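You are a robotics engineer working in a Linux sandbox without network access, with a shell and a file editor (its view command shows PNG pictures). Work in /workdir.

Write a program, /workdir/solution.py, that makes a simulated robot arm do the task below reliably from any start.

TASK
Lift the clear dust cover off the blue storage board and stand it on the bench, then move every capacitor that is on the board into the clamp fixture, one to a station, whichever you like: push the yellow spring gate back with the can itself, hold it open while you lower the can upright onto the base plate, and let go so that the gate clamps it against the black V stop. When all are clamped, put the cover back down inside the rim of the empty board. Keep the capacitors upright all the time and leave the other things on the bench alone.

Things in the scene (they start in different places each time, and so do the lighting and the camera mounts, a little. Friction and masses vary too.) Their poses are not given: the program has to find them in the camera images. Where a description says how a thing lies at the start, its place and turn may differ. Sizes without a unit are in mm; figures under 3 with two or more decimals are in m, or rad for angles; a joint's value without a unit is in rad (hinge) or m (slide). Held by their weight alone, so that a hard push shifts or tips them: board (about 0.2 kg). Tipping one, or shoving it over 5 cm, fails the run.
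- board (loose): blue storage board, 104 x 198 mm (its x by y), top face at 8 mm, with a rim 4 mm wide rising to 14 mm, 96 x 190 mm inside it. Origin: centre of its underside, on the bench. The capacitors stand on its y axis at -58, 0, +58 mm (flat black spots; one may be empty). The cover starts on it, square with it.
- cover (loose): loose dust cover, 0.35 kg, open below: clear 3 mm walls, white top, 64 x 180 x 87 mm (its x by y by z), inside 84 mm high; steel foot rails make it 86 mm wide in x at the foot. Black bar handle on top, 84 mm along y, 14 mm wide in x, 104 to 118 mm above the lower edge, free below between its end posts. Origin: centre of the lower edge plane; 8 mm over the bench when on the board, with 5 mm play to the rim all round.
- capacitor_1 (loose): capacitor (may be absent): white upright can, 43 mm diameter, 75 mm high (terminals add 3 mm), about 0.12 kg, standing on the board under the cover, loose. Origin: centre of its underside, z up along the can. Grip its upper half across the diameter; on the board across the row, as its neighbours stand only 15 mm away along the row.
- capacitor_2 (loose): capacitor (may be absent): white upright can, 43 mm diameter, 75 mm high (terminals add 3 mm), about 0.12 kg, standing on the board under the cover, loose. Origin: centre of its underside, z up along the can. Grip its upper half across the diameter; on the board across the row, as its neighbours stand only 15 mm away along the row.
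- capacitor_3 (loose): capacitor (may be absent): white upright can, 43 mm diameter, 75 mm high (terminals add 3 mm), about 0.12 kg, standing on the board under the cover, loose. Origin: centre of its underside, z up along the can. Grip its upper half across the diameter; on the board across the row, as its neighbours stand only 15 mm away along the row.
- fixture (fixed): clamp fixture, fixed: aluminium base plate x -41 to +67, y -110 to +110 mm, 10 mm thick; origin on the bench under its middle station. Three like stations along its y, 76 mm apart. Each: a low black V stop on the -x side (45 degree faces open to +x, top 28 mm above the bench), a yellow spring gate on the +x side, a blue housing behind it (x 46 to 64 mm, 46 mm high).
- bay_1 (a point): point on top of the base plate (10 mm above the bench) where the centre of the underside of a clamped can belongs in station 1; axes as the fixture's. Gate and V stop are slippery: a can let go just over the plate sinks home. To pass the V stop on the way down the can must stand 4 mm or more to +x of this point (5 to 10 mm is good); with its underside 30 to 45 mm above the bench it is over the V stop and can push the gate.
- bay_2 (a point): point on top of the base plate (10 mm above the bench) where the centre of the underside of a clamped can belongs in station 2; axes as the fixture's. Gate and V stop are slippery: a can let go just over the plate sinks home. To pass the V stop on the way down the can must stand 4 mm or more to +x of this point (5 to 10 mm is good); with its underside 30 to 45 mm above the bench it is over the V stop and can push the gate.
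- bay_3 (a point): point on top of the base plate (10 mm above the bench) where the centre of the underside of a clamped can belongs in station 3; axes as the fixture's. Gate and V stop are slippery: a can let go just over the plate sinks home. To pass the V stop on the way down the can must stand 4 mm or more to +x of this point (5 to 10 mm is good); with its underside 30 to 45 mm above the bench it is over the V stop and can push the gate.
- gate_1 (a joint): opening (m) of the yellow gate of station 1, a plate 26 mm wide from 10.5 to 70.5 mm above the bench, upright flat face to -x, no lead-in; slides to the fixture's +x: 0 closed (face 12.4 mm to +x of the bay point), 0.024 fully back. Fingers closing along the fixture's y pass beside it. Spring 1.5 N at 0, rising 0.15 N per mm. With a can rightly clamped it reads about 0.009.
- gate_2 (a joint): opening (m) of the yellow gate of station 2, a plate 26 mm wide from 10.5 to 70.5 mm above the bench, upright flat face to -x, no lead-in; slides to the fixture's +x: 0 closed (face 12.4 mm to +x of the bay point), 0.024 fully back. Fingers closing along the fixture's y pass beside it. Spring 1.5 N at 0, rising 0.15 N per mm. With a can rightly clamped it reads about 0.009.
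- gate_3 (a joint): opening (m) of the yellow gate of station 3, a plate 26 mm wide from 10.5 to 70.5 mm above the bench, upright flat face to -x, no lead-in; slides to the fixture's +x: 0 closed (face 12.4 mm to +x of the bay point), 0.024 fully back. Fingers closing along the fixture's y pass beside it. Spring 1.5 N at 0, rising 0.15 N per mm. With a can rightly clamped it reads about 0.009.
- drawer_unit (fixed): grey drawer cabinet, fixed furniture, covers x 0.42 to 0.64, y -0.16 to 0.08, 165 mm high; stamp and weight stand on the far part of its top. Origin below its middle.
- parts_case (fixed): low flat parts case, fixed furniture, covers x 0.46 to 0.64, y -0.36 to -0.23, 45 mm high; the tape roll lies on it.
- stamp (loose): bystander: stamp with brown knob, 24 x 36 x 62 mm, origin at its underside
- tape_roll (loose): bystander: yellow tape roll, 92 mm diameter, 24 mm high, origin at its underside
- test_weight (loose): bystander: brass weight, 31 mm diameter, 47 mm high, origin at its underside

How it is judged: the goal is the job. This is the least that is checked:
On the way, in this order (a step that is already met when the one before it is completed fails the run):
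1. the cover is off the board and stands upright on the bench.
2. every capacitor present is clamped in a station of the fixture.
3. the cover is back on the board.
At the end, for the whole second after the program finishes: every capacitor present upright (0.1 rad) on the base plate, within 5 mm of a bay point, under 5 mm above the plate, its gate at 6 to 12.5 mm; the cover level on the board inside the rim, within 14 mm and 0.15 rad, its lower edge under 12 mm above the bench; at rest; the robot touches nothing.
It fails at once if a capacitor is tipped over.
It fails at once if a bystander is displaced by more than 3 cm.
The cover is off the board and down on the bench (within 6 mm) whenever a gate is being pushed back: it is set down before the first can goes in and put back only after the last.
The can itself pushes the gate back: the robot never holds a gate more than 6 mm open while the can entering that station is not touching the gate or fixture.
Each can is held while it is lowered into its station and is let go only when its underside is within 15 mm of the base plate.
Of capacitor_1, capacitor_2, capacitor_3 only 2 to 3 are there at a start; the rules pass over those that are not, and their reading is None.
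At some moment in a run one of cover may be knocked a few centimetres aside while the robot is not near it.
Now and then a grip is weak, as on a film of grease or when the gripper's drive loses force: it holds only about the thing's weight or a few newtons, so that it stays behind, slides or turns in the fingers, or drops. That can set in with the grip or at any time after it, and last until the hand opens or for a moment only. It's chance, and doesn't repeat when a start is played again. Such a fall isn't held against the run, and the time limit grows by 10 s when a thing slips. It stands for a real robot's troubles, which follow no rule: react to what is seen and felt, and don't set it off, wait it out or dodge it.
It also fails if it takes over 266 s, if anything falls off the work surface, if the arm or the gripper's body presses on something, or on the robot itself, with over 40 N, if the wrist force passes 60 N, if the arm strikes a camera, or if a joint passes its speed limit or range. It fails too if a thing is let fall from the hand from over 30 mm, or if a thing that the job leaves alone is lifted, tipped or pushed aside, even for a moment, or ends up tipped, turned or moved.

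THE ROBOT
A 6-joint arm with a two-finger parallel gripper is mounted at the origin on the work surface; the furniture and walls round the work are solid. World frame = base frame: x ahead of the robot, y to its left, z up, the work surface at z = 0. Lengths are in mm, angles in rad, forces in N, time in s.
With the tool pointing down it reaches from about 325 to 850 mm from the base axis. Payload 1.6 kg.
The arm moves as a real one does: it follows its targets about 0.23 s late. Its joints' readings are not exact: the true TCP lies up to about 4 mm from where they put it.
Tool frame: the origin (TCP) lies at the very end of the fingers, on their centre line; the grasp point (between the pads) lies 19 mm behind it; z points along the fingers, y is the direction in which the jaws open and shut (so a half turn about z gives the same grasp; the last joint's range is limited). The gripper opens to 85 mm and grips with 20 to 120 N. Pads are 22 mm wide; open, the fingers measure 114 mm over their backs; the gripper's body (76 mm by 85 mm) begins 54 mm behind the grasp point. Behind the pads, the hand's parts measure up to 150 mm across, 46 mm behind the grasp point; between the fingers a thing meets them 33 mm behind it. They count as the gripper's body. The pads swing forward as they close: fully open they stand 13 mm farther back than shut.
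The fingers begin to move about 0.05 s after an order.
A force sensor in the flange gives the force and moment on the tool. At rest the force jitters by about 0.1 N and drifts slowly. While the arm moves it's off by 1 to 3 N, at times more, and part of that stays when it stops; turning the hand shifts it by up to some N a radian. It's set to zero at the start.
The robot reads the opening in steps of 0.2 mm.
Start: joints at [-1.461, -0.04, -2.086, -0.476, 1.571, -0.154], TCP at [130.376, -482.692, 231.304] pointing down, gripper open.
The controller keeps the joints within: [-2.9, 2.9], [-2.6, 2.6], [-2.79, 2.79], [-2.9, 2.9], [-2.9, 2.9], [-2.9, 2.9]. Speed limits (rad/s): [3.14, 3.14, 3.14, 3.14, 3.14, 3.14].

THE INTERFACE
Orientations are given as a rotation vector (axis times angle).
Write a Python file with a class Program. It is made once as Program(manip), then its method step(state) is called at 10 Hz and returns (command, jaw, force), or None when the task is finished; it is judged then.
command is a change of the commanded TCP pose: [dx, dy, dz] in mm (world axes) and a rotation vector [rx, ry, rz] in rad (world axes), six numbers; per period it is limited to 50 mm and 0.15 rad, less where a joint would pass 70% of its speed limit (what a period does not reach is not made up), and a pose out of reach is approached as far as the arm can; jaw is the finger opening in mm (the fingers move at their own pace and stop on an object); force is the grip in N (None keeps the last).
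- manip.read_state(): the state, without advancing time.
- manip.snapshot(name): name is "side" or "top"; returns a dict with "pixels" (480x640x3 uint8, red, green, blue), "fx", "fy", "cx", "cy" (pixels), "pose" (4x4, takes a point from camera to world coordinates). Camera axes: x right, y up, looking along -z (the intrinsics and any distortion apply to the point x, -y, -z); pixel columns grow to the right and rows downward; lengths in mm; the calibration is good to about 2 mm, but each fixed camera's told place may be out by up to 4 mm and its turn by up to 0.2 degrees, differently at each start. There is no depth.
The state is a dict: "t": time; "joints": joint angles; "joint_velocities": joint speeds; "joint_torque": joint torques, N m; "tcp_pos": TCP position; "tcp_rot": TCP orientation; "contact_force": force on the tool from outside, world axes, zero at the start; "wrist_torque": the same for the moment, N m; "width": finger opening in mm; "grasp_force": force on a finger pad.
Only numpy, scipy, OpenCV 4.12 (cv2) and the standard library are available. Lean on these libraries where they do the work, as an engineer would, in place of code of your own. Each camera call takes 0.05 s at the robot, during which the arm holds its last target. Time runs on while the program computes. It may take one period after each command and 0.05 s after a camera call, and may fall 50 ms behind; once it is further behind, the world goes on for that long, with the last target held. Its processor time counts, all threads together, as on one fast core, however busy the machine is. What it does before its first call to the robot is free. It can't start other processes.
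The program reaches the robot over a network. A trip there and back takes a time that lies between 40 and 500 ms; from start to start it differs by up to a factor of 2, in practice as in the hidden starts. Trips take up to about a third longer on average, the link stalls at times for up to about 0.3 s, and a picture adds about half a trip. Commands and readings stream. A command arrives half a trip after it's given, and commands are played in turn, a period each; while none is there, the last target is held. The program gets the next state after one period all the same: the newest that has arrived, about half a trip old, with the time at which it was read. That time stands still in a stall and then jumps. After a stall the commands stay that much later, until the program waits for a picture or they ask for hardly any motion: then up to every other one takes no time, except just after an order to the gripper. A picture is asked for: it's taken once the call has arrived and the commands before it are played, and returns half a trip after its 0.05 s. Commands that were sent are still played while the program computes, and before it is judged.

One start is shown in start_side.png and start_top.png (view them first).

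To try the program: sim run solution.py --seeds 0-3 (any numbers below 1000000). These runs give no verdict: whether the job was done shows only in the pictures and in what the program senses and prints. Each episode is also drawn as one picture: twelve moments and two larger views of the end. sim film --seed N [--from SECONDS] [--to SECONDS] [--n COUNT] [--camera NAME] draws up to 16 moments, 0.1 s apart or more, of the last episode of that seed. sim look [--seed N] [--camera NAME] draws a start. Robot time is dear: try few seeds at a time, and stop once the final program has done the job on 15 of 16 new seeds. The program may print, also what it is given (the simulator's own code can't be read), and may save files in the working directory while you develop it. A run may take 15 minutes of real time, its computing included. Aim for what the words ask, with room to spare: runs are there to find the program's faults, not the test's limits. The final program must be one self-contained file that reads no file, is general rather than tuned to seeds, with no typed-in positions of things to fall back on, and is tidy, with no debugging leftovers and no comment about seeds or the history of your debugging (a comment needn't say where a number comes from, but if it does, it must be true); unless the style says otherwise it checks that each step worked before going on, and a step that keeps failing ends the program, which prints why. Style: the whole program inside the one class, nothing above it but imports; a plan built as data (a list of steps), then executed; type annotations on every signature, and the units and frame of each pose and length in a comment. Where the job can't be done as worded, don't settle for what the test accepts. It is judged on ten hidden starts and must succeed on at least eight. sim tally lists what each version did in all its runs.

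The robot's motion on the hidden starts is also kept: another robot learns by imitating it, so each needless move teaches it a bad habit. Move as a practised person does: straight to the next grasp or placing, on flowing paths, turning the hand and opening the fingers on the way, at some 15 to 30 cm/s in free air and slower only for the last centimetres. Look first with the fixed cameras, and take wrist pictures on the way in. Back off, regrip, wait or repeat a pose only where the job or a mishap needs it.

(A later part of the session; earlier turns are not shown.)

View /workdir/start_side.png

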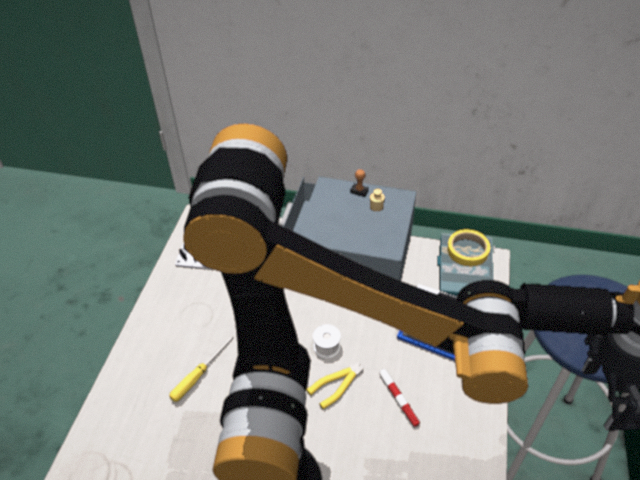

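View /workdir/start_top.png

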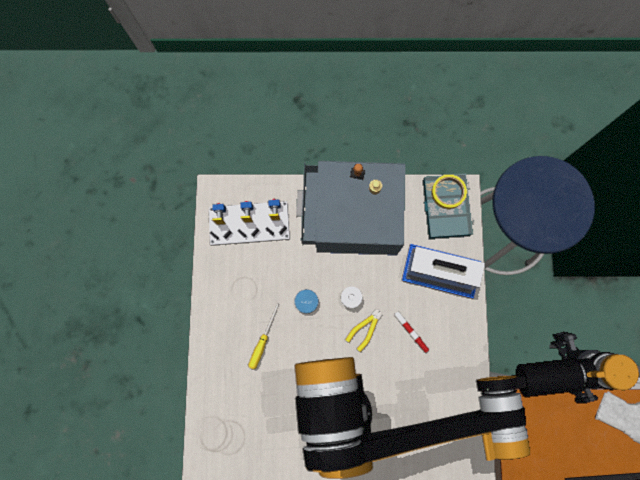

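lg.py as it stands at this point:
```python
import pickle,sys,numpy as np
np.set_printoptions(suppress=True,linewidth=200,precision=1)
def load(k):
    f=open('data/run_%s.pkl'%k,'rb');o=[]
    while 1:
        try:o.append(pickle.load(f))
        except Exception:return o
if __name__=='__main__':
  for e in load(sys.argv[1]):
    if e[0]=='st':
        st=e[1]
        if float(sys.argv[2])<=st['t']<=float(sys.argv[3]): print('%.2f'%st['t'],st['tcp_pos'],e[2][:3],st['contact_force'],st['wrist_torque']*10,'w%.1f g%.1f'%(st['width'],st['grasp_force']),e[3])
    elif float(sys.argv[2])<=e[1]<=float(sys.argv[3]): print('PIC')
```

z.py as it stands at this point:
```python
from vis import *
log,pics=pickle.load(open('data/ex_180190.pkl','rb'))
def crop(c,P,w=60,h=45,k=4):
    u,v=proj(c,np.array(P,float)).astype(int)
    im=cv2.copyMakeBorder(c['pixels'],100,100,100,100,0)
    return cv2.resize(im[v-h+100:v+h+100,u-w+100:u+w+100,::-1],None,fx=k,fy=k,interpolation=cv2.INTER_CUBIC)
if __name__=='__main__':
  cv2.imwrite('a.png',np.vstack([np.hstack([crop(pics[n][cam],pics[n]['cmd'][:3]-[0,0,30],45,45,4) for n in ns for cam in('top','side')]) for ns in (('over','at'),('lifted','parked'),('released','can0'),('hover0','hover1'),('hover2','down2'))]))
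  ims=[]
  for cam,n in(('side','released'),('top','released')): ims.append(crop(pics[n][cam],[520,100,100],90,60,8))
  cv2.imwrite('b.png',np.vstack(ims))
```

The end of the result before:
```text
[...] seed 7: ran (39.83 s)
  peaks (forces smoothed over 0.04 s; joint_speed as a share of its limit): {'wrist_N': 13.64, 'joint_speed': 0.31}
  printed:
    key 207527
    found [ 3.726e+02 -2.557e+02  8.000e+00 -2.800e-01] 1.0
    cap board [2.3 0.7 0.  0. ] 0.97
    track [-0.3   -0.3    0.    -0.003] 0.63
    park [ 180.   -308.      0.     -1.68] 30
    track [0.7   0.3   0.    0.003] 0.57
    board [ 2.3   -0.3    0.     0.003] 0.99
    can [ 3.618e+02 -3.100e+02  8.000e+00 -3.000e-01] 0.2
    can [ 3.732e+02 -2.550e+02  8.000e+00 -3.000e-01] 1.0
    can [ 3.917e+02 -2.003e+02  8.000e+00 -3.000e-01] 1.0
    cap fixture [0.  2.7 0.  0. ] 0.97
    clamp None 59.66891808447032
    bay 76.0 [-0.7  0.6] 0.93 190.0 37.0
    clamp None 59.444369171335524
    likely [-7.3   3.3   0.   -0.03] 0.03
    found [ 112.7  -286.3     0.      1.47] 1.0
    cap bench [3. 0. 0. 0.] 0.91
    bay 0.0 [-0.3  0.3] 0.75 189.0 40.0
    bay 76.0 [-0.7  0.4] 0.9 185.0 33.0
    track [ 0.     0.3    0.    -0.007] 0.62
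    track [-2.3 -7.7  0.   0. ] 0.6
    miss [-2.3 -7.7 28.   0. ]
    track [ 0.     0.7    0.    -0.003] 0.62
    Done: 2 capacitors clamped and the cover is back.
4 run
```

```bash
cd /workdir; python3 lg.py 205704 8.9 10.8; echo; python3 lg.py 189939 9.2 11.2; sim film --seed 1 --from 9.6 --to 11.1 --n 16 --camera side; sim film --seed 6 --from 10.1 --to 11.6 --n 16 --camera side; ls -t pics | head -8
cat > t.py <<'E'
from z import *
from lg import load
cv2.imwrite('a.png',np.hstack([crop([e for e in load(k) if e[0]=='pic'][-1][2],[380,0,0],120,90,3) for k in (205704,189939)]))
E
python3 t.py
```

View /workdir/a.png

```text
8.94 [ 351.1 -227.8  130.4] [ 374.  -219.3  103.1] [-5.6 -1.3 -1.5] [-0.7  0.6 -0.3] w66.0 g0.0 66.0
9.04 [ 362.1 -222.8  123.6] [ 374.  -219.3   90.4] [-4.1 -1.7 -0.8] [-0.8  0.4 -0.4] w66.0 g0.0 66.0
9.14 [ 369.4 -220.2  112.7] [ 374.  -219.3   77.9] [-4.4 -1.1  0.2] [-0.9  0.6 -0.4] w66.0 g0.0 66.0
9.24 [ 373.6 -219.2   99.5] [ 374.  -219.3   68.3] [-3.7 -1.2 -0.3] [-1.   0.7 -0.3] w66.0 g0.0 66.0
9.34 [ 375.3 -218.4   85.6] [ 374.  -219.3   65. ] [-4.6 -2.  -0.4] [-1.1  0.7 -0.3] w66.0 g0.0 66.0
9.43 [ 375.9 -218.    73.7] [ 374.  -219.3   65. ] [-4.2 -1.5 -0.4] [-1.1  0.7 -0.2] w66.0 g0.0 66.0
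9.54 [ 376.  -217.7   61.8] [ 374.  -219.3   65. ] [-4.3 -0.9 -0.7] [-1.   0.9 -0.4] w66.0 g0.0 0.0
9.64 [ 375.7 -218.    54.7] [ 374.  -219.3   65. ] [-4.3 -1.7 -0.9] [-1.2  0.8 -0.3] w66.0 g0.0 0.0
9.73 [ 375.6 -217.9   51. ] [ 374.  -219.3   65. ] [-4.1 -1.3 -0.4] [-1.   0.7 -0.4] w57.8 g0.0 0.0
9.84 [ 375.8 -217.7   49. ] [ 374.  -219.3   68.6] [-11.8   1.8  16.8] [11.  10.6  1.9] w41.8 g21.9 0.0
9.94 [ 376.4 -218.1   49. ] [ 374.  -219.3   79.2] [-8.9  0.9 13.6] [9.  9.  1.1] w41.8 g23.0 0.0
10.04 [ 376.4 -218.1   48.8] [ 374.  -219.3   95.8] [-2.8 -2.6  1.2] [-1.9 -1.7 -0.8] w41.8 g22.9 0.0
10.14 [ 375.3 -217.    49.4] [ 371.3 -217.5  108. ] [-3.5 -2.3 -1.4] [-1.5  0.3 -0.3] w42.3 g4.0 0.0
10.24 [ 374.4 -216.1   55. ] [ 364.5 -212.9  114.3] [-4.2 -1.7 -1.6] [-1.2  0.5 -0.2] w42.5 g0.9 0.0
10.34 [ 374.4 -216.    65.6] [ 352.7 -204.7  115.7] [-3.4 -2.3 -1.5] [-1.4  0.4 -0.3] w42.3 g1.7 0.0
10.44 [ 373.2 -214.8   77.1] [ 345.8 -194.3  115.7] [-3.9 -1.6 -0.8] [-1.2  0.3 -0.4] w42.1 g2.4 0.0
10.54 [ 370.1 -212.3   87.3] [ 345.8 -194.3  119.2] [-3.7 -2.5 -1.7] [-1.4 -0.1 -0.5] w35.9 g0.1 60.0
10.64 [ 362.9 -206.7   92.9] [ 345.8 -194.3  129.3] [-4.3 -3.4 -0.9] [-1.9  0.8 -0.4] w19.8 g0.2 60.0
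10.74 [ 356.2 -199.5   95.9] [ 345.8 -194.3  146.2] [-3.9 -1.7 -1.2] [-0.9  1.  -0.2] w25.6 g0.0 60.0

9.20 [ 335.2 -262.6  132.2] [ 365.7 -256.7  105.5] [ 3.1 -4.8  2. ] [-1.5 -0.3 -0.9] w66.0 g0.0 66.0
9.31 [ 350.2 -258.9  126.2] [ 365.7 -256.7   91.9] [ 3.9 -3.6  1.9] [-1.2 -0.3 -0.8] w66.0 g0.0 66.0
9.41 [ 359.  -256.8  116.1] [ 365.7 -256.7   78.9] [ 4.1 -3.1  1.2] [-1.3 -0.3 -1. ] w66.0 g0.0 66.0
9.51 [ 364.6 -256.7  103.3] [ 365.7 -256.7   68.6] [ 2.8 -3.5  1. ] [-1.3 -0.3 -0.9] w66.0 g0.0 66.0
9.61 [ 367.  -256.2   89. ] [ 365.7 -256.7   65. ] [ 2.9 -3.5  1.8] [-1.1 -0.  -0.8] w66.0 g0.0 66.0
9.71 [ 368.  -255.8   75.3] [ 365.7 -256.7   65. ] [ 2.4 -2.7  0.7] [-1.2  0.1 -0.8] w66.0 g0.0 66.0
9.80 [ 368.3 -255.6   64.5] [ 365.7 -256.7   65. ] [ 3.1 -3.1  1.4] [-1.3 -0.  -0.9] w66.0 g0.0 0.0
9.91 [ 368.  -255.7   55.7] [ 365.7 -256.7   65. ] [ 2.5 -2.7  0.9] [-1.3  0.3 -0.7] w66.0 g0.0 0.0
10.00 [ 367.8 -255.7   51.6] [ 365.7 -256.7   65. ] [ 2.9 -2.6  0.5] [-1.1 -0.1 -1. ] w61.4 g0.0 0.0
10.10 [ 367.8 -255.4   49.2] [ 365.7 -256.7   65. ] [ 2.7 -2.5  1.6] [-1.   0.2 -0.9] w46.6 g0.0 0.0
10.21 [ 368.3 -255.8   48.8] [ 365.7 -256.7   68.6] [-1.  -0.7 14.1] [8.5 7.3 0.6] w41.8 g23.1 0.0
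10.30 [ 368.6 -255.9   48.8] [ 365.7 -256.7   79.1] [-1.2 -0.4 16. ] [10.1  8.5  0.7] w41.8 g23.3 0.0
10.40 [ 368.5 -255.7   48.4] [ 365.7 -256.7   95.6] [ 3.  -3.7  1.9] [-1.8 -0.6 -1. ] w42.1 g17.7 0.0
10.51 [ 367.6 -254.7   48.3] [ 364.5 -253.3  107.8] [ 3.  -2.9 -0. ] [-1.8 -0.1 -0.9] w42.3 g4.7 0.0
10.60 [ 366.8 -253.6   52.2] [ 361.5 -245.3  114.1] [ 2.8 -3.5 -0.4] [-2.  -0.2 -0.9] w42.3 g3.0 0.0
10.71 [ 366.7 -253.4   62.5] [ 356.3 -230.8  115.6] [ 3.6 -4.6 -0.3] [-1.8 -0.2 -0.9] w42.3 g3.4 0.0
10.80 [ 366.5 -252.4   73.1] [ 350.2 -209.2  115.6] [ 3.4 -3.9 -0.6] [-2.1 -0.5 -1.2] w42.1 g4.6 0.0
10.91 [ 365.8 -248.8   84.8] [ 345.9 -182.9  115.6] [ 3.4 -5.   1.6] [-2.9 -1.3 -0.9] w40.2 g0.3 0.0
11.00 [ 363.2 -240.9   91.1] [ 345.9 -182.9  118.9] [ 3.6 -4.2  1.7] [-2.1 -0.5 -1.1] w25.6 g0.1 60.0
11.11 [ 358.5 -225.1   94.9] [ 345.9 -182.9  128.7] [ 2.6 -4.   1.9] [-1.8  0.1 -0.9] w8.1 g0.0 60.0
picture: /workdir/pics/part_3_1.png
picture: /workdir/pics/part_4_6.png
part_4_6.png
part_3_1.png
film_22_7.png
film_22_6.png
film_22_4.png
film_22_1.png
part_2_1.png
film_18_6.png
```

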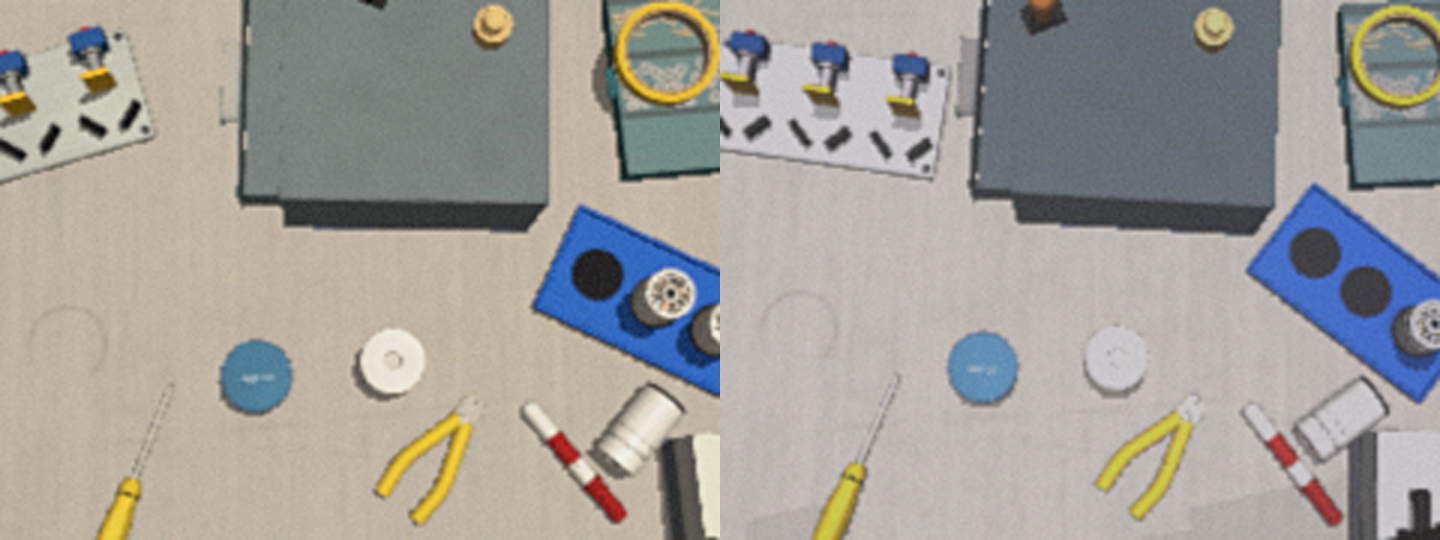

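View /workdir/pics/part_3_1.png

View /workdir/pics/film_22_7.png

```bash
cd /workdir; python3 lg.py 207484 8.9 21;
```

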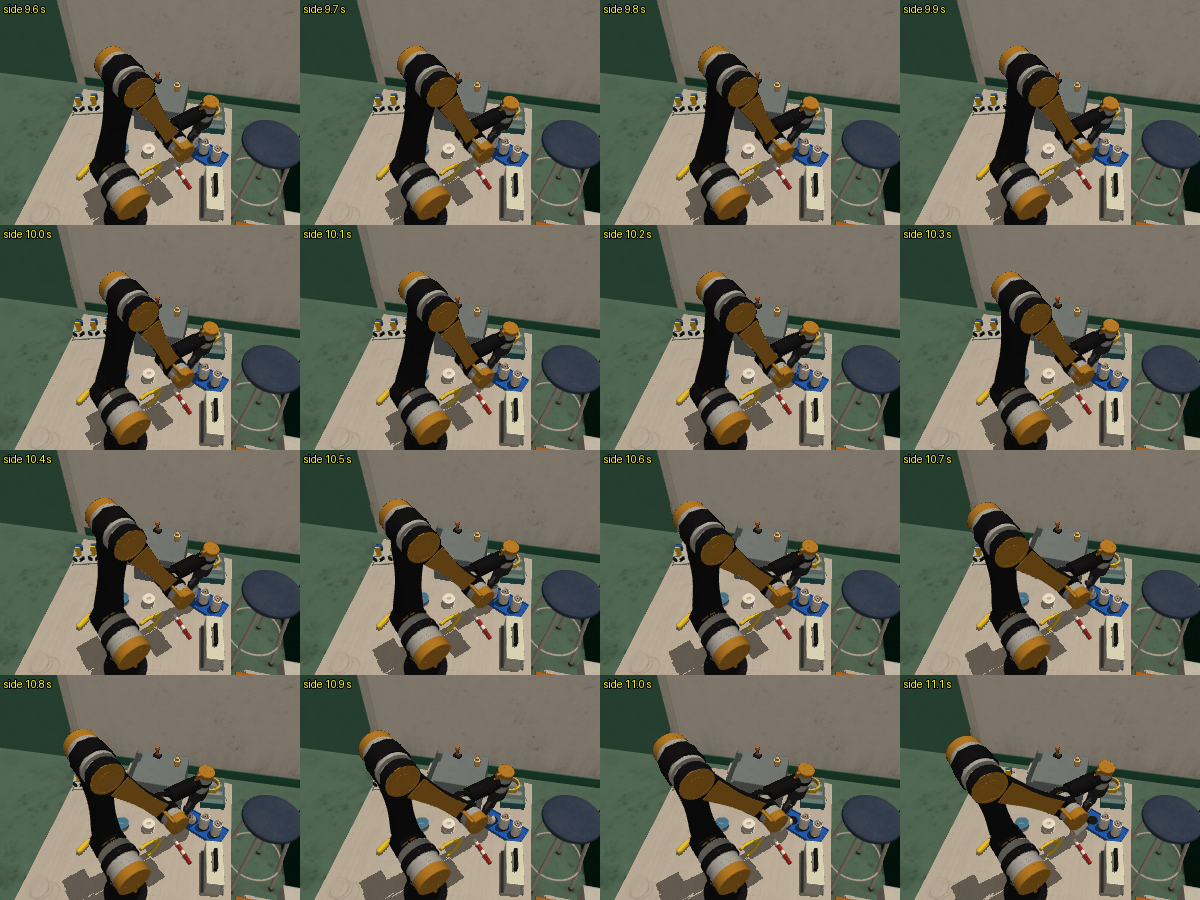

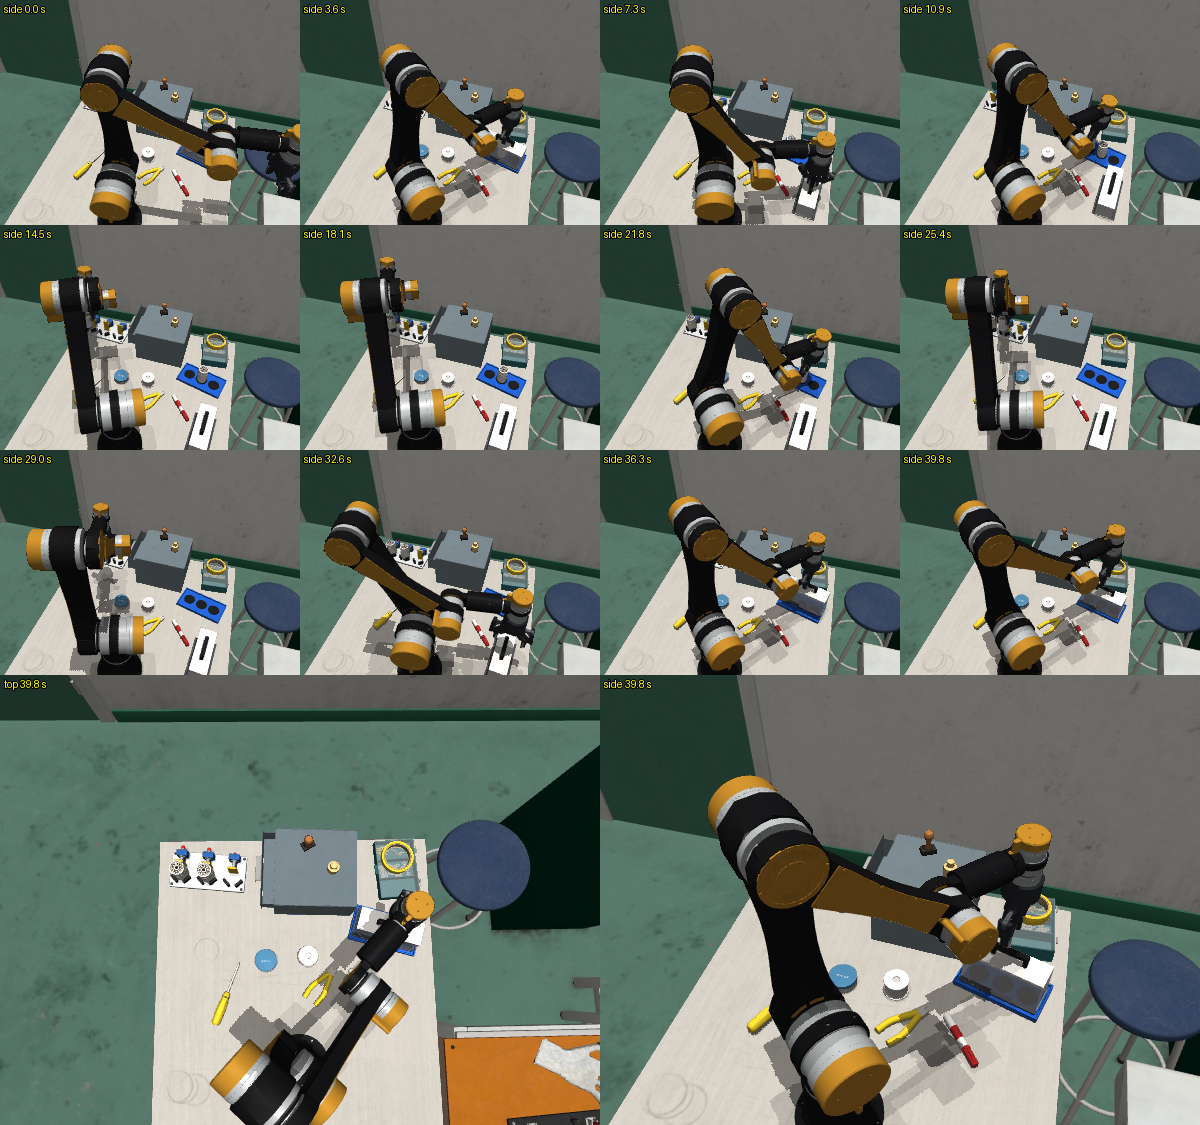

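```text
8.99 [ 366.6 -230.3  134.1] [ 402.7 -216.7  121. ] [-0.   4.5 -0.3] [0.6 0.5 0.3] w66.0 g0.0 66.0
9.08 [ 380.3 -224.1  130.4] [ 402.7 -216.7  103.3] [-0.3  3.5  1.4] [0.3 0.7 0.3] w66.0 g0.0 66.0
9.18 [ 391.4 -219.6  123.3] [ 402.7 -216.7   90.5] [-1.2  4.2  1.2] [0.3 0.6 0.1] w66.0 g0.0 66.0
9.29 [ 398.8 -216.9  110.8] [ 402.7 -216.7   78. ] [0.1 3.4 0. ] [0.1 0.7 0.1] w66.0 g0.0 66.0
9.39 [ 402.9 -216.4   97.6] [ 402.7 -216.7   68.3] [0.  3.7 0.5] [0.2 0.5 0.1] w66.0 g0.0 66.0
9.49 [ 404.5 -215.7   83.8] [ 402.7 -216.7   65. ] [-0.2  3.5  0.3] [0.1 0.8 0.1] w66.0 g0.0 66.0
9.59 [ 405.1 -215.3   71. ] [ 402.7 -216.7   65. ] [-0.8  3.   0.7] [-0.   0.6  0.1] w66.0 g0.0 66.0
9.69 [ 405.1 -215.1   60.7] [ 402.7 -216.7   65. ] [-0.2  3.   0.1] [-0.   0.8  0.1] w66.0 g0.0 0.0
9.79 [ 404.8 -215.4   54. ] [ 402.7 -216.7   65. ] [-0.   2.7  0. ] [-0.1  0.7  0.2] w66.0 g0.0 0.0
9.89 [ 404.6 -215.3   50.4] [ 402.7 -216.7   65. ] [-0.8  2.9  0.3] [0.1 0.7 0.2] w54.3 g0.0 0.0
9.99 [ 405.  -215.3   49.1] [ 402.7 -216.7   68.5] [-1.3  3.4  6.7] [3.2 3.2 0.5] w41.8 g22.4 0.0
10.09 [ 405.5 -215.6   49.1] [ 402.7 -216.7   78.9] [-4.3  5.1 13.4] [8.8 8.3 1.4] w41.8 g23.1 0.0
10.19 [ 405.5 -215.6   49.1] [ 402.7 -216.7   95.3] [-3.2  4.6 10.6] [6.5 5.9 0.9] w41.8 g22.8 0.0
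10.29 [ 404.2 -214.5   49.9] [ 399.5 -215.7  107.6] [-0.9  2.9 -1.7] [-0.5  1.   0.2] w41.8 g22.5 0.0
10.39 [ 403.2 -213.5   56.1] [ 391.6 -213.5  114.2] [-0.6  3.3 -3. ] [-0.6  1.   0.2] w41.8 g22.5 0.0
10.49 [ 403.  -213.4   67. ] [ 377.4 -209.3  115.8] [-0.8  2.7 -1.9] [-0.6  0.7  0.1] w41.8 g22.5 0.0
10.59 [ 401.5 -212.3   78.4] [ 360.4 -200.4  115.8] [-0.8  3.1 -2.4] [-0.3  0.9  0.2] w41.8 g22.5 0.0
10.69 [ 396.8 -210.7   88. ] [ 349.9 -188.1  115.8] [-0.   2.5 -1.2] [-0.4  0.4  0.1] w41.8 g22.4 0.0
10.78 [ 387.5 -207.4   92.9] [ 345.3 -172.8  115.8] [ 0.3  2.2 -2. ] [-0.7  0.4 -0.1] w41.8 g22.4 0.0
10.89 [ 373.4 -201.1   95.9] [ 345.  -153.3  115.8] [-1.4  2.1 -1. ] [-1.4  1.5  0. ] w41.8 g22.4 0.0
10.99 [ 362.4 -191.3   97.1] [ 345.  -130.2  115.8] [-0.6  3.  -1.8] [-1.2  1.4  0.2] w41.8 g22.4 0.0
11.08 [ 355.3 -179.4   97.6] [ 345.  -107.2  115.8] [-0.7  2.5 -0.4] [-1.  1. -0.] w41.8 g22.4 0.0
11.19 [ 350.8 -161.2   97.8] [345.  -84.1 115.8] [-0.8  0.7 -1.7] [-1.3  0.8  0. ] w41.8 g22.4 0.0
11.29 [ 348.8 -141.4   97.8] [345.  -61.1 115.8] [-0.7  1.1 -1.8] [-1.3  0.6  0. ] w41.8 g22.4 0.0
11.39 [ 347.8 -119.8   97.8] [345.  -38.  115.8] [-1.3  1.1 -2.2] [-1.3  0.3 -0. ] w41.8 g22.4 0.0
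11.49 [347.2 -97.5  97.8] [345.  -15.  115.8] [ 1.1  0.6 -2.3] [-1.5 -0.1 -0. ] w41.8 g22.4 0.0
11.59 [346.7 -74.8  97.7] [345.    8.1 115.8] [ 0.2 -0.1 -1.6] [-1.6 -0.4 -0. ] w41.8 g22.4 0.0
11.68 [346.3 -53.9  97.7] [345.   31.1 115.8] [ 0.8 -0.8 -1.6] [-1.9 -0.5  0.1] w41.8 g22.4 0.0
11.79 [345.6 -29.1  97.4] [345.   54.1 115.8] [ 2.1 -1.6 -0.8] [-1.7 -1.1  0. ] w41.8 g22.4 0.0
11.89 [344.   -5.9  96.4] [345.   77.2 115.8] [-0.1 -2.  -0.1] [-1.7 -1.2 -0. ] w41.8 g22.4 0.0
11.99 [343.7  16.7  96.8] [345.  100.2 115.8] [ 2.8 -2.5 -0.5] [-1.8 -1.6  0.1] w41.8 g22.4 0.0
12.09 [343.5  39.3  97.1] [345.  123.3 115.8] [ 3.1 -2.4 -0.7] [-1.7 -2.   0.3] w41.8 g22.4 0.0
12.19 [343.2  61.9  97.2] [345.1 146.2 115.8] [ 3.3 -1.8 -0.8] [-1.5 -2.2  0.3] w41.8 g22.4 0.0
12.29 [342.9  84.5  97.3] [348.1 168.4 115.8] [ 3.1 -1.6 -2.3] [-1.2 -2.5  0.3] w41.8 g22.4 0.0
12.39 [342.7 106.9  97.3] [357.6 193.  115.8] [ 4.2 -3.  -0.7] [-1.1 -2.7  0.4] w41.8 g22.4 0.0
12.49 [342.9 129.5  97.4] [372.5 215.1 115.8] [ 4.2 -3.6 -1.7] [-0.9 -2.8  0.6] w41.8 g22.4 0.0
12.59 [345.5 151.9  97.6] [391.  234.2 115.8] [ 5.3 -0.7 -1.7] [-0.6 -2.7  0.4] w41.8 g22.4 0.0
12.69 [352.1 174.4  97.9] [407.7 250.3 115.8] [ 5.8 -1.  -1.2] [-0.5 -2.6  0.6] w41.8 g22.4 0.0
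12.79 [363.  196.3  98.2] [419.5 261.7 115.8] [ 6.  -1.3 -1.1] [-0.1 -2.8  0.6] w41.8 g22.4 0.0
12.89 [377.2 216.5  98.4] [429.6 269.7 115.8] [ 6.2 -1.1 -1.2] [ 0.1 -3.1  0.6] w41.8 g22.4 0.0
12.99 [391.8 234.   98.4] [440.8 275.9 115.8] [ 6.8 -1.2 -1.4] [ 0.1 -3.3  0.7] w41.8 g22.4 0.0
13.09 [404.9 248.4  98.2] [452.9 280.1 115.8] [ 6.3 -0.8 -1.3] [ 0.1 -3.4  0.7] w41.8 g22.4 0.0
13.19 [416.6 259.6  97.9] [464.7 282.2 115.8] [ 5.8 -0.7 -1.5] [ 0.1 -3.2  0.6] w41.8 g22.4 0.0
13.29 [428.1 268.1  97.8] [471.  283.1 115.6] [ 6.2  0.  -1.7] [ 0.2 -3.3  0.6] w41.8 g22.4 0.0
13.38 [438.8 273.8  97.7] [475.2 283.7 113.4] [ 5.4 -0.2 -1.4] [ 0.2 -3.3  0.7] w41.8 g22.4 0.0
13.49 [450.4 278.4  97.6] [477.2 284.  109. ] [ 6.1 -1.2 -1.1] [ 0.1 -3.5  0.7] w41.8 g22.4 0.0
13.59 [458.9 281.3  97.1] [477.3 284.  104. ] [ 6.  -0.6 -1.2] [ 0.1 -3.5  0.5] w41.8 g22.4 0.0
13.69 [465.4 282.7  95.6] [477.3 284.  100.8] [ 6.2 -0.3 -0.9] [ 0.2 -3.4  0.6] w41.8 g22.4 0.0
13.79 [469.2 282.7  92.1] [477.3 284.  100.8] [ 6.  -1.5 -1.4] [ 0.  -3.3  0.7] w41.8 g22.4 0.0
13.88 [471.8 282.3  88.8] [477.3 284.  100.8] [ 6.1 -0.8 -1.3] [ 0.  -3.4  0.5] w41.8 g22.4 0.0
13.99 [473.1 282.4  85.5] [477.3 284.  100.8] [ 6.5 -0.9 -1.1] [-0.1 -3.4  0.7] w41.8 g22.4 0.0
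PIC
14.09 [473.7 282.6  84. ] [480.4 284.8 100.5] [ 6.6 -1.  -0.8] [-0.2 -3.2  0.7] w41.8 g22.4 0.0
14.32 [474.3 282.8  82.9] [485.1 285.9 100. ] [ 6.1 -1.2 -1.1] [-0.  -3.2  0.7] w41.8 g22.4 0.0
14.43 [474.9 283.   82.7] [489.8 286.7  99.6] [ 6.2 -1.4 -0.8] [-0.  -3.1  0.7] w41.8 g22.4 0.0
14.53 [477.1 283.9  82.7] [494.7 287.4  99.4] [ 6.1 -1.2 -0.5] [-0.1 -3.   0.7] w41.8 g22.4 0.0
14.62 [480.  285.1  82.3] [499.5 288.1  99.2] [ 5.9 -0.9 -0.6] [-0.  -3.   0.6] w41.8 g22.5 0.0
14.72 [483.5 286.5  81.9] [503.8 288.7  98.9] [ 5.8 -1.2 -1.7] [ 0.  -3.1  0.6] w41.8 g22.5 0.0
14.82 [487.8 287.1  81.4] [506.1 289.1  97.2] [ 4.4 -2.1 -0.9] [-1.   0.4  0.8] w41.8 g22.5 0.0
14.93 [492.  287.8  80.9] [506.6 289.2  94.2] [ 3.8 -1.5 -1.1] [-0.4  1.8  0.7] w41.8 g22.5 0.0
15.03 [496.4 288.   80.4] [506.6 289.2  91.2] [ 3.1 -2.1 -0.9] [-0.7  3.   0.8] w41.8 g22.5 0.0
15.12 [499.6 288.1  79.2] [506.6 289.2  88.2] [ 3.  -1.7 -0.7] [-1.1  3.7  0.7] w41.8 g22.5 0.0
15.22 [501.  288.   76.7] [506.6 289.1  85.1] [ 2.5 -1.6 -0.7] [-1.   4.   0.7] w41.8 g22.5 0.0
15.32 [502.1 288.1  74.4] [506.2 289.1  82.1] [ 2.7 -1.8 -0.7] [-1.2  4.3  0.6] w41.8 g22.5 0.0
15.43 [503.  288.2  71.8] [505.4 289.   79.2] [ 2.1 -1.5  0.3] [-1.2  4.5  0.9] w41.8 g22.5 0.0
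15.53 [503.9 288.5  69.6] [504.4 288.8  76.3] [ 2.2 -2.1 -0.2] [-1.4  4.8  0.7] w41.8 g22.5 0.0
15.62 [504.1 288.6  66.9] [503.4 288.7  73.5] [ 2.  -1.6 -0.1] [-1.2  4.7  0.6] w41.8 g22.5 0.0
15.72 [503.3 288.2  63.7] [502.7 288.6  71.3] [ 2.6 -1.9 -0. ] [-1.1  4.4  0.6] w41.8 g22.5 0.0
15.82 [502.4 287.9  60.5] [502.7 288.6  71.3] [ 2.2 -1.7 -0.3] [-1.3  4.2  0.7] w41.8 g22.5 0.0
15.93 [501.5 287.5  57.6] [502.7 288.6  71.3] [ 3.1 -2.  -0.3] [-1.2  3.7  0.7] w41.8 g22.5 0.0
15.98 [501.  287.3  56.2] [502.7 288.6  71.3] [ 2.6 -1.6 -1. ] [-1.   3.6  0.7] w41.8 g22.5 0.0
16.12 [500.4 287.1  54.3] [502.7 288.6  71.3] [ 2.9 -1.5 -0.9] [-1.2  3.5  0.8] w41.8 g22.5 58.0
16.23 [500.1 287.2  53.7] [502.7 288.6  71.3] [ 2.5 -1.5 -0.5] [-1.4  3.4  0.7] w41.8 g22.5 58.0
16.32 [500.7 286.9  53.8] [502.7 288.6  74.9] [ 6.  -1.1  0. ] [ 0.  -2.9  0.7] w50.2 g0.0 58.0
16.43 [500.8 286.6  53.8] [502.7 288.6  85.5] [ 5.9 -1.4  0.1] [-0.1 -2.8  0.8] w58.1 g0.0 58.0
16.52 [500.6 287.   53.8] [502.7 288.6 103. ] [ 6.  -1.4  0. ] [-0.  -2.9  0.6] w58.1 g0.0 58.0
16.62 [499.4 286.8  54.2] [502.7 288.6 124.8] [ 7.1 -1.5 -0.8] [ 0.  -3.1  0.7] w58.1 g0.0 58.0
16.73 [498.4 286.5  59.8] [501.6 287.9 140.4] [ 6.3 -1.3 -2.1] [-0.  -3.   0.7] w58.1 g0.0 58.0
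16.82 [499.2 286.6  72.2] [496.4 284.6 149.2] [ 5.5 -0.9 -0.3] [-0.  -3.   0.6] w58.1 g0.0 66.0
16.93 [499.9 286.5  88.2] [486.2 278.3 152.9] [ 6.8 -0.9 -0.5] [-0.  -3.1  0.7] w58.1 g0.0 66.0
17.02 [499.3 286.2 104.3] [469.9 268.1 153. ] [ 7.8 -0.6 -0. ] [ 0.2 -3.2  0.7] w65.2 g0.0 66.0
17.12 [496.5 285.  117.7] [448.1 254.4 153. ] [ 6.  -1.2 -0.4] [ 0.2 -3.2  0.8] w66.0 g0.0 66.0
17.23 [490.2 281.8 127.3] [425.2 240.1 153. ] [ 7.5 -1.2 -0. ] [ 0.2 -3.4  0.7] w66.0 g0.0 66.0
17.32 [478.2 274.9 131.9] [402.3 225.8 153. ] [8.  0.4 1. ] [ 0.3 -3.5  0.7] w66.0 g0.0 66.0
17.43 [461.5 264.6 134. ] [379.9 210.9 153. ] [ 7.2 -0.8 -0.5] [ 0.1 -3.4  0.7] w66.0 g0.0 66.0
17.52 [442.2 252.2 135.4] [361.4 192.4 153. ] [ 6.   0.5 -0.2] [ 0.1 -3.1  0.5] w66.0 g0.0 66.0
17.62 [421.  238.7 136.3] [350.  171.7 153. ] [ 6.5 -1.6 -0.5] [ 0.1 -3.1  0.6] w66.0 g0.0 66.0
17.73 [399.3 224.4 136.8] [345.3 150.3 153. ] [ 7.7 -0.2 -0.4] [ 0.1 -3.   0.8] w66.0 g0.0 66.0
17.82 [380.9 210.  137.1] [345.  127.5 153. ] [ 6.  -1.3  0.5] [ 0.2 -2.8  0.7] w66.0 g0.0 66.0
17.93 [364.6 189.8 137.4] [345.  104.2 153. ] [ 5.5  0.3 -0.3] [ 0.1 -2.6  0.7] w66.0 g0.0 66.0
18.02 [354.6 169.9 137.2] [345.   80.9 153. ] [ 5.4 -0.9  0.8] [-0.1 -2.5  0.5] w66.0 g0.0 66.0
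18.12 [349.2 148.3 136.9] [345.   57.6 153. ] [ 5.8 -1.   0.3] [-0.4 -2.5  0.4] w66.0 g0.0 66.0
18.23 [346.7 126.4 136.6] [345.   34.3 153. ] [ 5.6 -1.1 -0.9] [-0.3 -2.4  0.3] w66.0 g0.0 66.0
18.32 [345.6 104.1 136.4] [345.  11. 153.] [ 4.1 -1.7 -1.1] [-0.7 -2.4  0.3] w66.0 g0.0 66.0
18.42 [345.3  83.4 136.3] [345.  -12.3 153. ] [ 3.  -2.6  0.1] [-0.9 -2.2  0.1] w66.0 g0.0 66.0
18.52 [345.   58.8 136. ] [345.  -35.6 153. ] [ 3.4 -1.7 -0.3] [-1. -2.  0.] w66.0 g0.0 66.0
18.62 [345.   36.  135.7] [345.  -58.9 153. ] [ 2.4 -0.4  0.1] [-1.  -1.6  0. ] w66.0 g0.0 66.0
18.73 [345.3  13.1 135.6] [345.  -82.1 153. ] [ 2.6 -1.2  0. ] [-1.1 -1.2 -0.1] w66.0 g0.0 66.0
18.82 [345.7  -9.9 135.6] [ 345.  -105.4  153. ] [ 1.2 -1.1 -2.2] [-1.1 -1.  -0.1] w66.0 g0.0 66.0
18.93 [346.3 -33.  136.1] [ 345.  -128.7  153. ] [1.1 0.6 0.3] [-1.  -0.7 -0.2] w66.0 g0.0 66.0
19.02 [346.8 -56.1 136.3] [ 345. -152.  153.] [0.7 0.6 0.6] [-1.1 -0.5 -0.1] w66.0 g0.0 66.0
19.12 [346.5 -78.9 135.5] [ 345.3 -173.   153. ] [ 0.   1.  -0.7] [-0.8 -0.3 -0.2] w66.0 g0.0 66.0
19.23 [ 346.4 -101.7  134.9] [ 348.8 -197.1  153. ] [-1.   1.3 -0.1] [-0.8  0.  -0. ] w66.0 g0.0 66.0
19.32 [ 346.8 -125.   135. ] [ 356.2 -222.7  153. ] [0.4 0.4 0.7] [-0.8  0.2  0. ] w66.0 g0.0 66.0
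19.43 [ 347.4 -147.9  135. ] [ 364.5 -242.5  152.9] [-1.8  1.9 -1. ] [-0.4  0.5  0. ] w66.0 g0.0 66.0
19.52 [ 349.7 -171.   135.3] [ 370.4 -255.4  149. ] [-1.4  2.8 -0.4] [-0.3  0.7  0.1] w66.0 g0.0 66.0
19.62 [ 354.2 -194.7  135.6] [ 373.8 -262.8  140.1] [-0.2  3.2  0.9] [-0.2  0.8  0.2] w66.0 g0.0 66.0
19.72 [ 359.6 -214.8  135.6] [ 375.1 -265.7  124.9] [-1.7  2.6 -0.4] [-0.1  0.7  0. ] w66.0 g0.0 66.0
19.82 [ 366.  -234.3  133.5] [ 375.1 -265.7  105.8] [-0.7  3.1  1.1] [-0.2  0.6  0.1] w66.0 g0.0 66.0
19.92 [ 370.3 -246.4  128.5] [ 375.1 -265.7   92.1] [-0.3  2.8  0.9] [-0.1  0.6  0.1] w66.0 g0.0 66.0
20.02 [ 373.9 -255.5  117.6] [ 375.1 -265.7   79.1] [0.5 2.8 0.1] [-0.3  0.6  0. ] w66.0 g0.0 66.0
20.12 [ 376.4 -260.8  104.5] [ 375.1 -265.7   68.6] [-0.4  3.3  0.2] [-0.1  0.6  0. ] w66.0 g0.0 66.0
20.22 [ 377.3 -263.    91.3] [ 375.1 -265.7   65. ] [0.6 3.7 0.7] [-0.   0.7  0.2] w66.0 g0.0 66.0
PIC
20.32 [ 377.7 -264.1   76.3] [ 375.1 -265.7   65. ] [ 0.1  2.9 -0. ] [-0.   0.6  0. ] w66.0 g0.0 0.0
20.59 [ 377.5 -264.2   53.1] [ 375.1 -265.7   65. ] [-0.3  2.7  0. ] [-0.1  0.6  0.1] w66.0 g0.0 0.0
20.69 [ 377.3 -264.    50. ] [ 375.1 -265.7   65. ] [-0.4  3.3  0.1] [0.1 0.7 0.1] w52.8 g0.0 0.0
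20.79 [ 377.6 -264.1   49. ] [ 375.1 -265.7   68.5] [-3.5  5.1 10.6] [7.5 5.6 1.1] w41.8 g22.9 0.0
20.89 [ 378.  -264.4   49. ] [ 375.1 -265.7   78.9] [-3.8  5.4 13.2] [9.6 7.5 1.4] w41.8 g23.1 0.0
20.99 [ 378.  -264.4   49. ] [ 375.1 -265.7   95.3] [-2.7  4.6 10.2] [6.6 4.8 0.9] w41.8 g22.8 0.0
```

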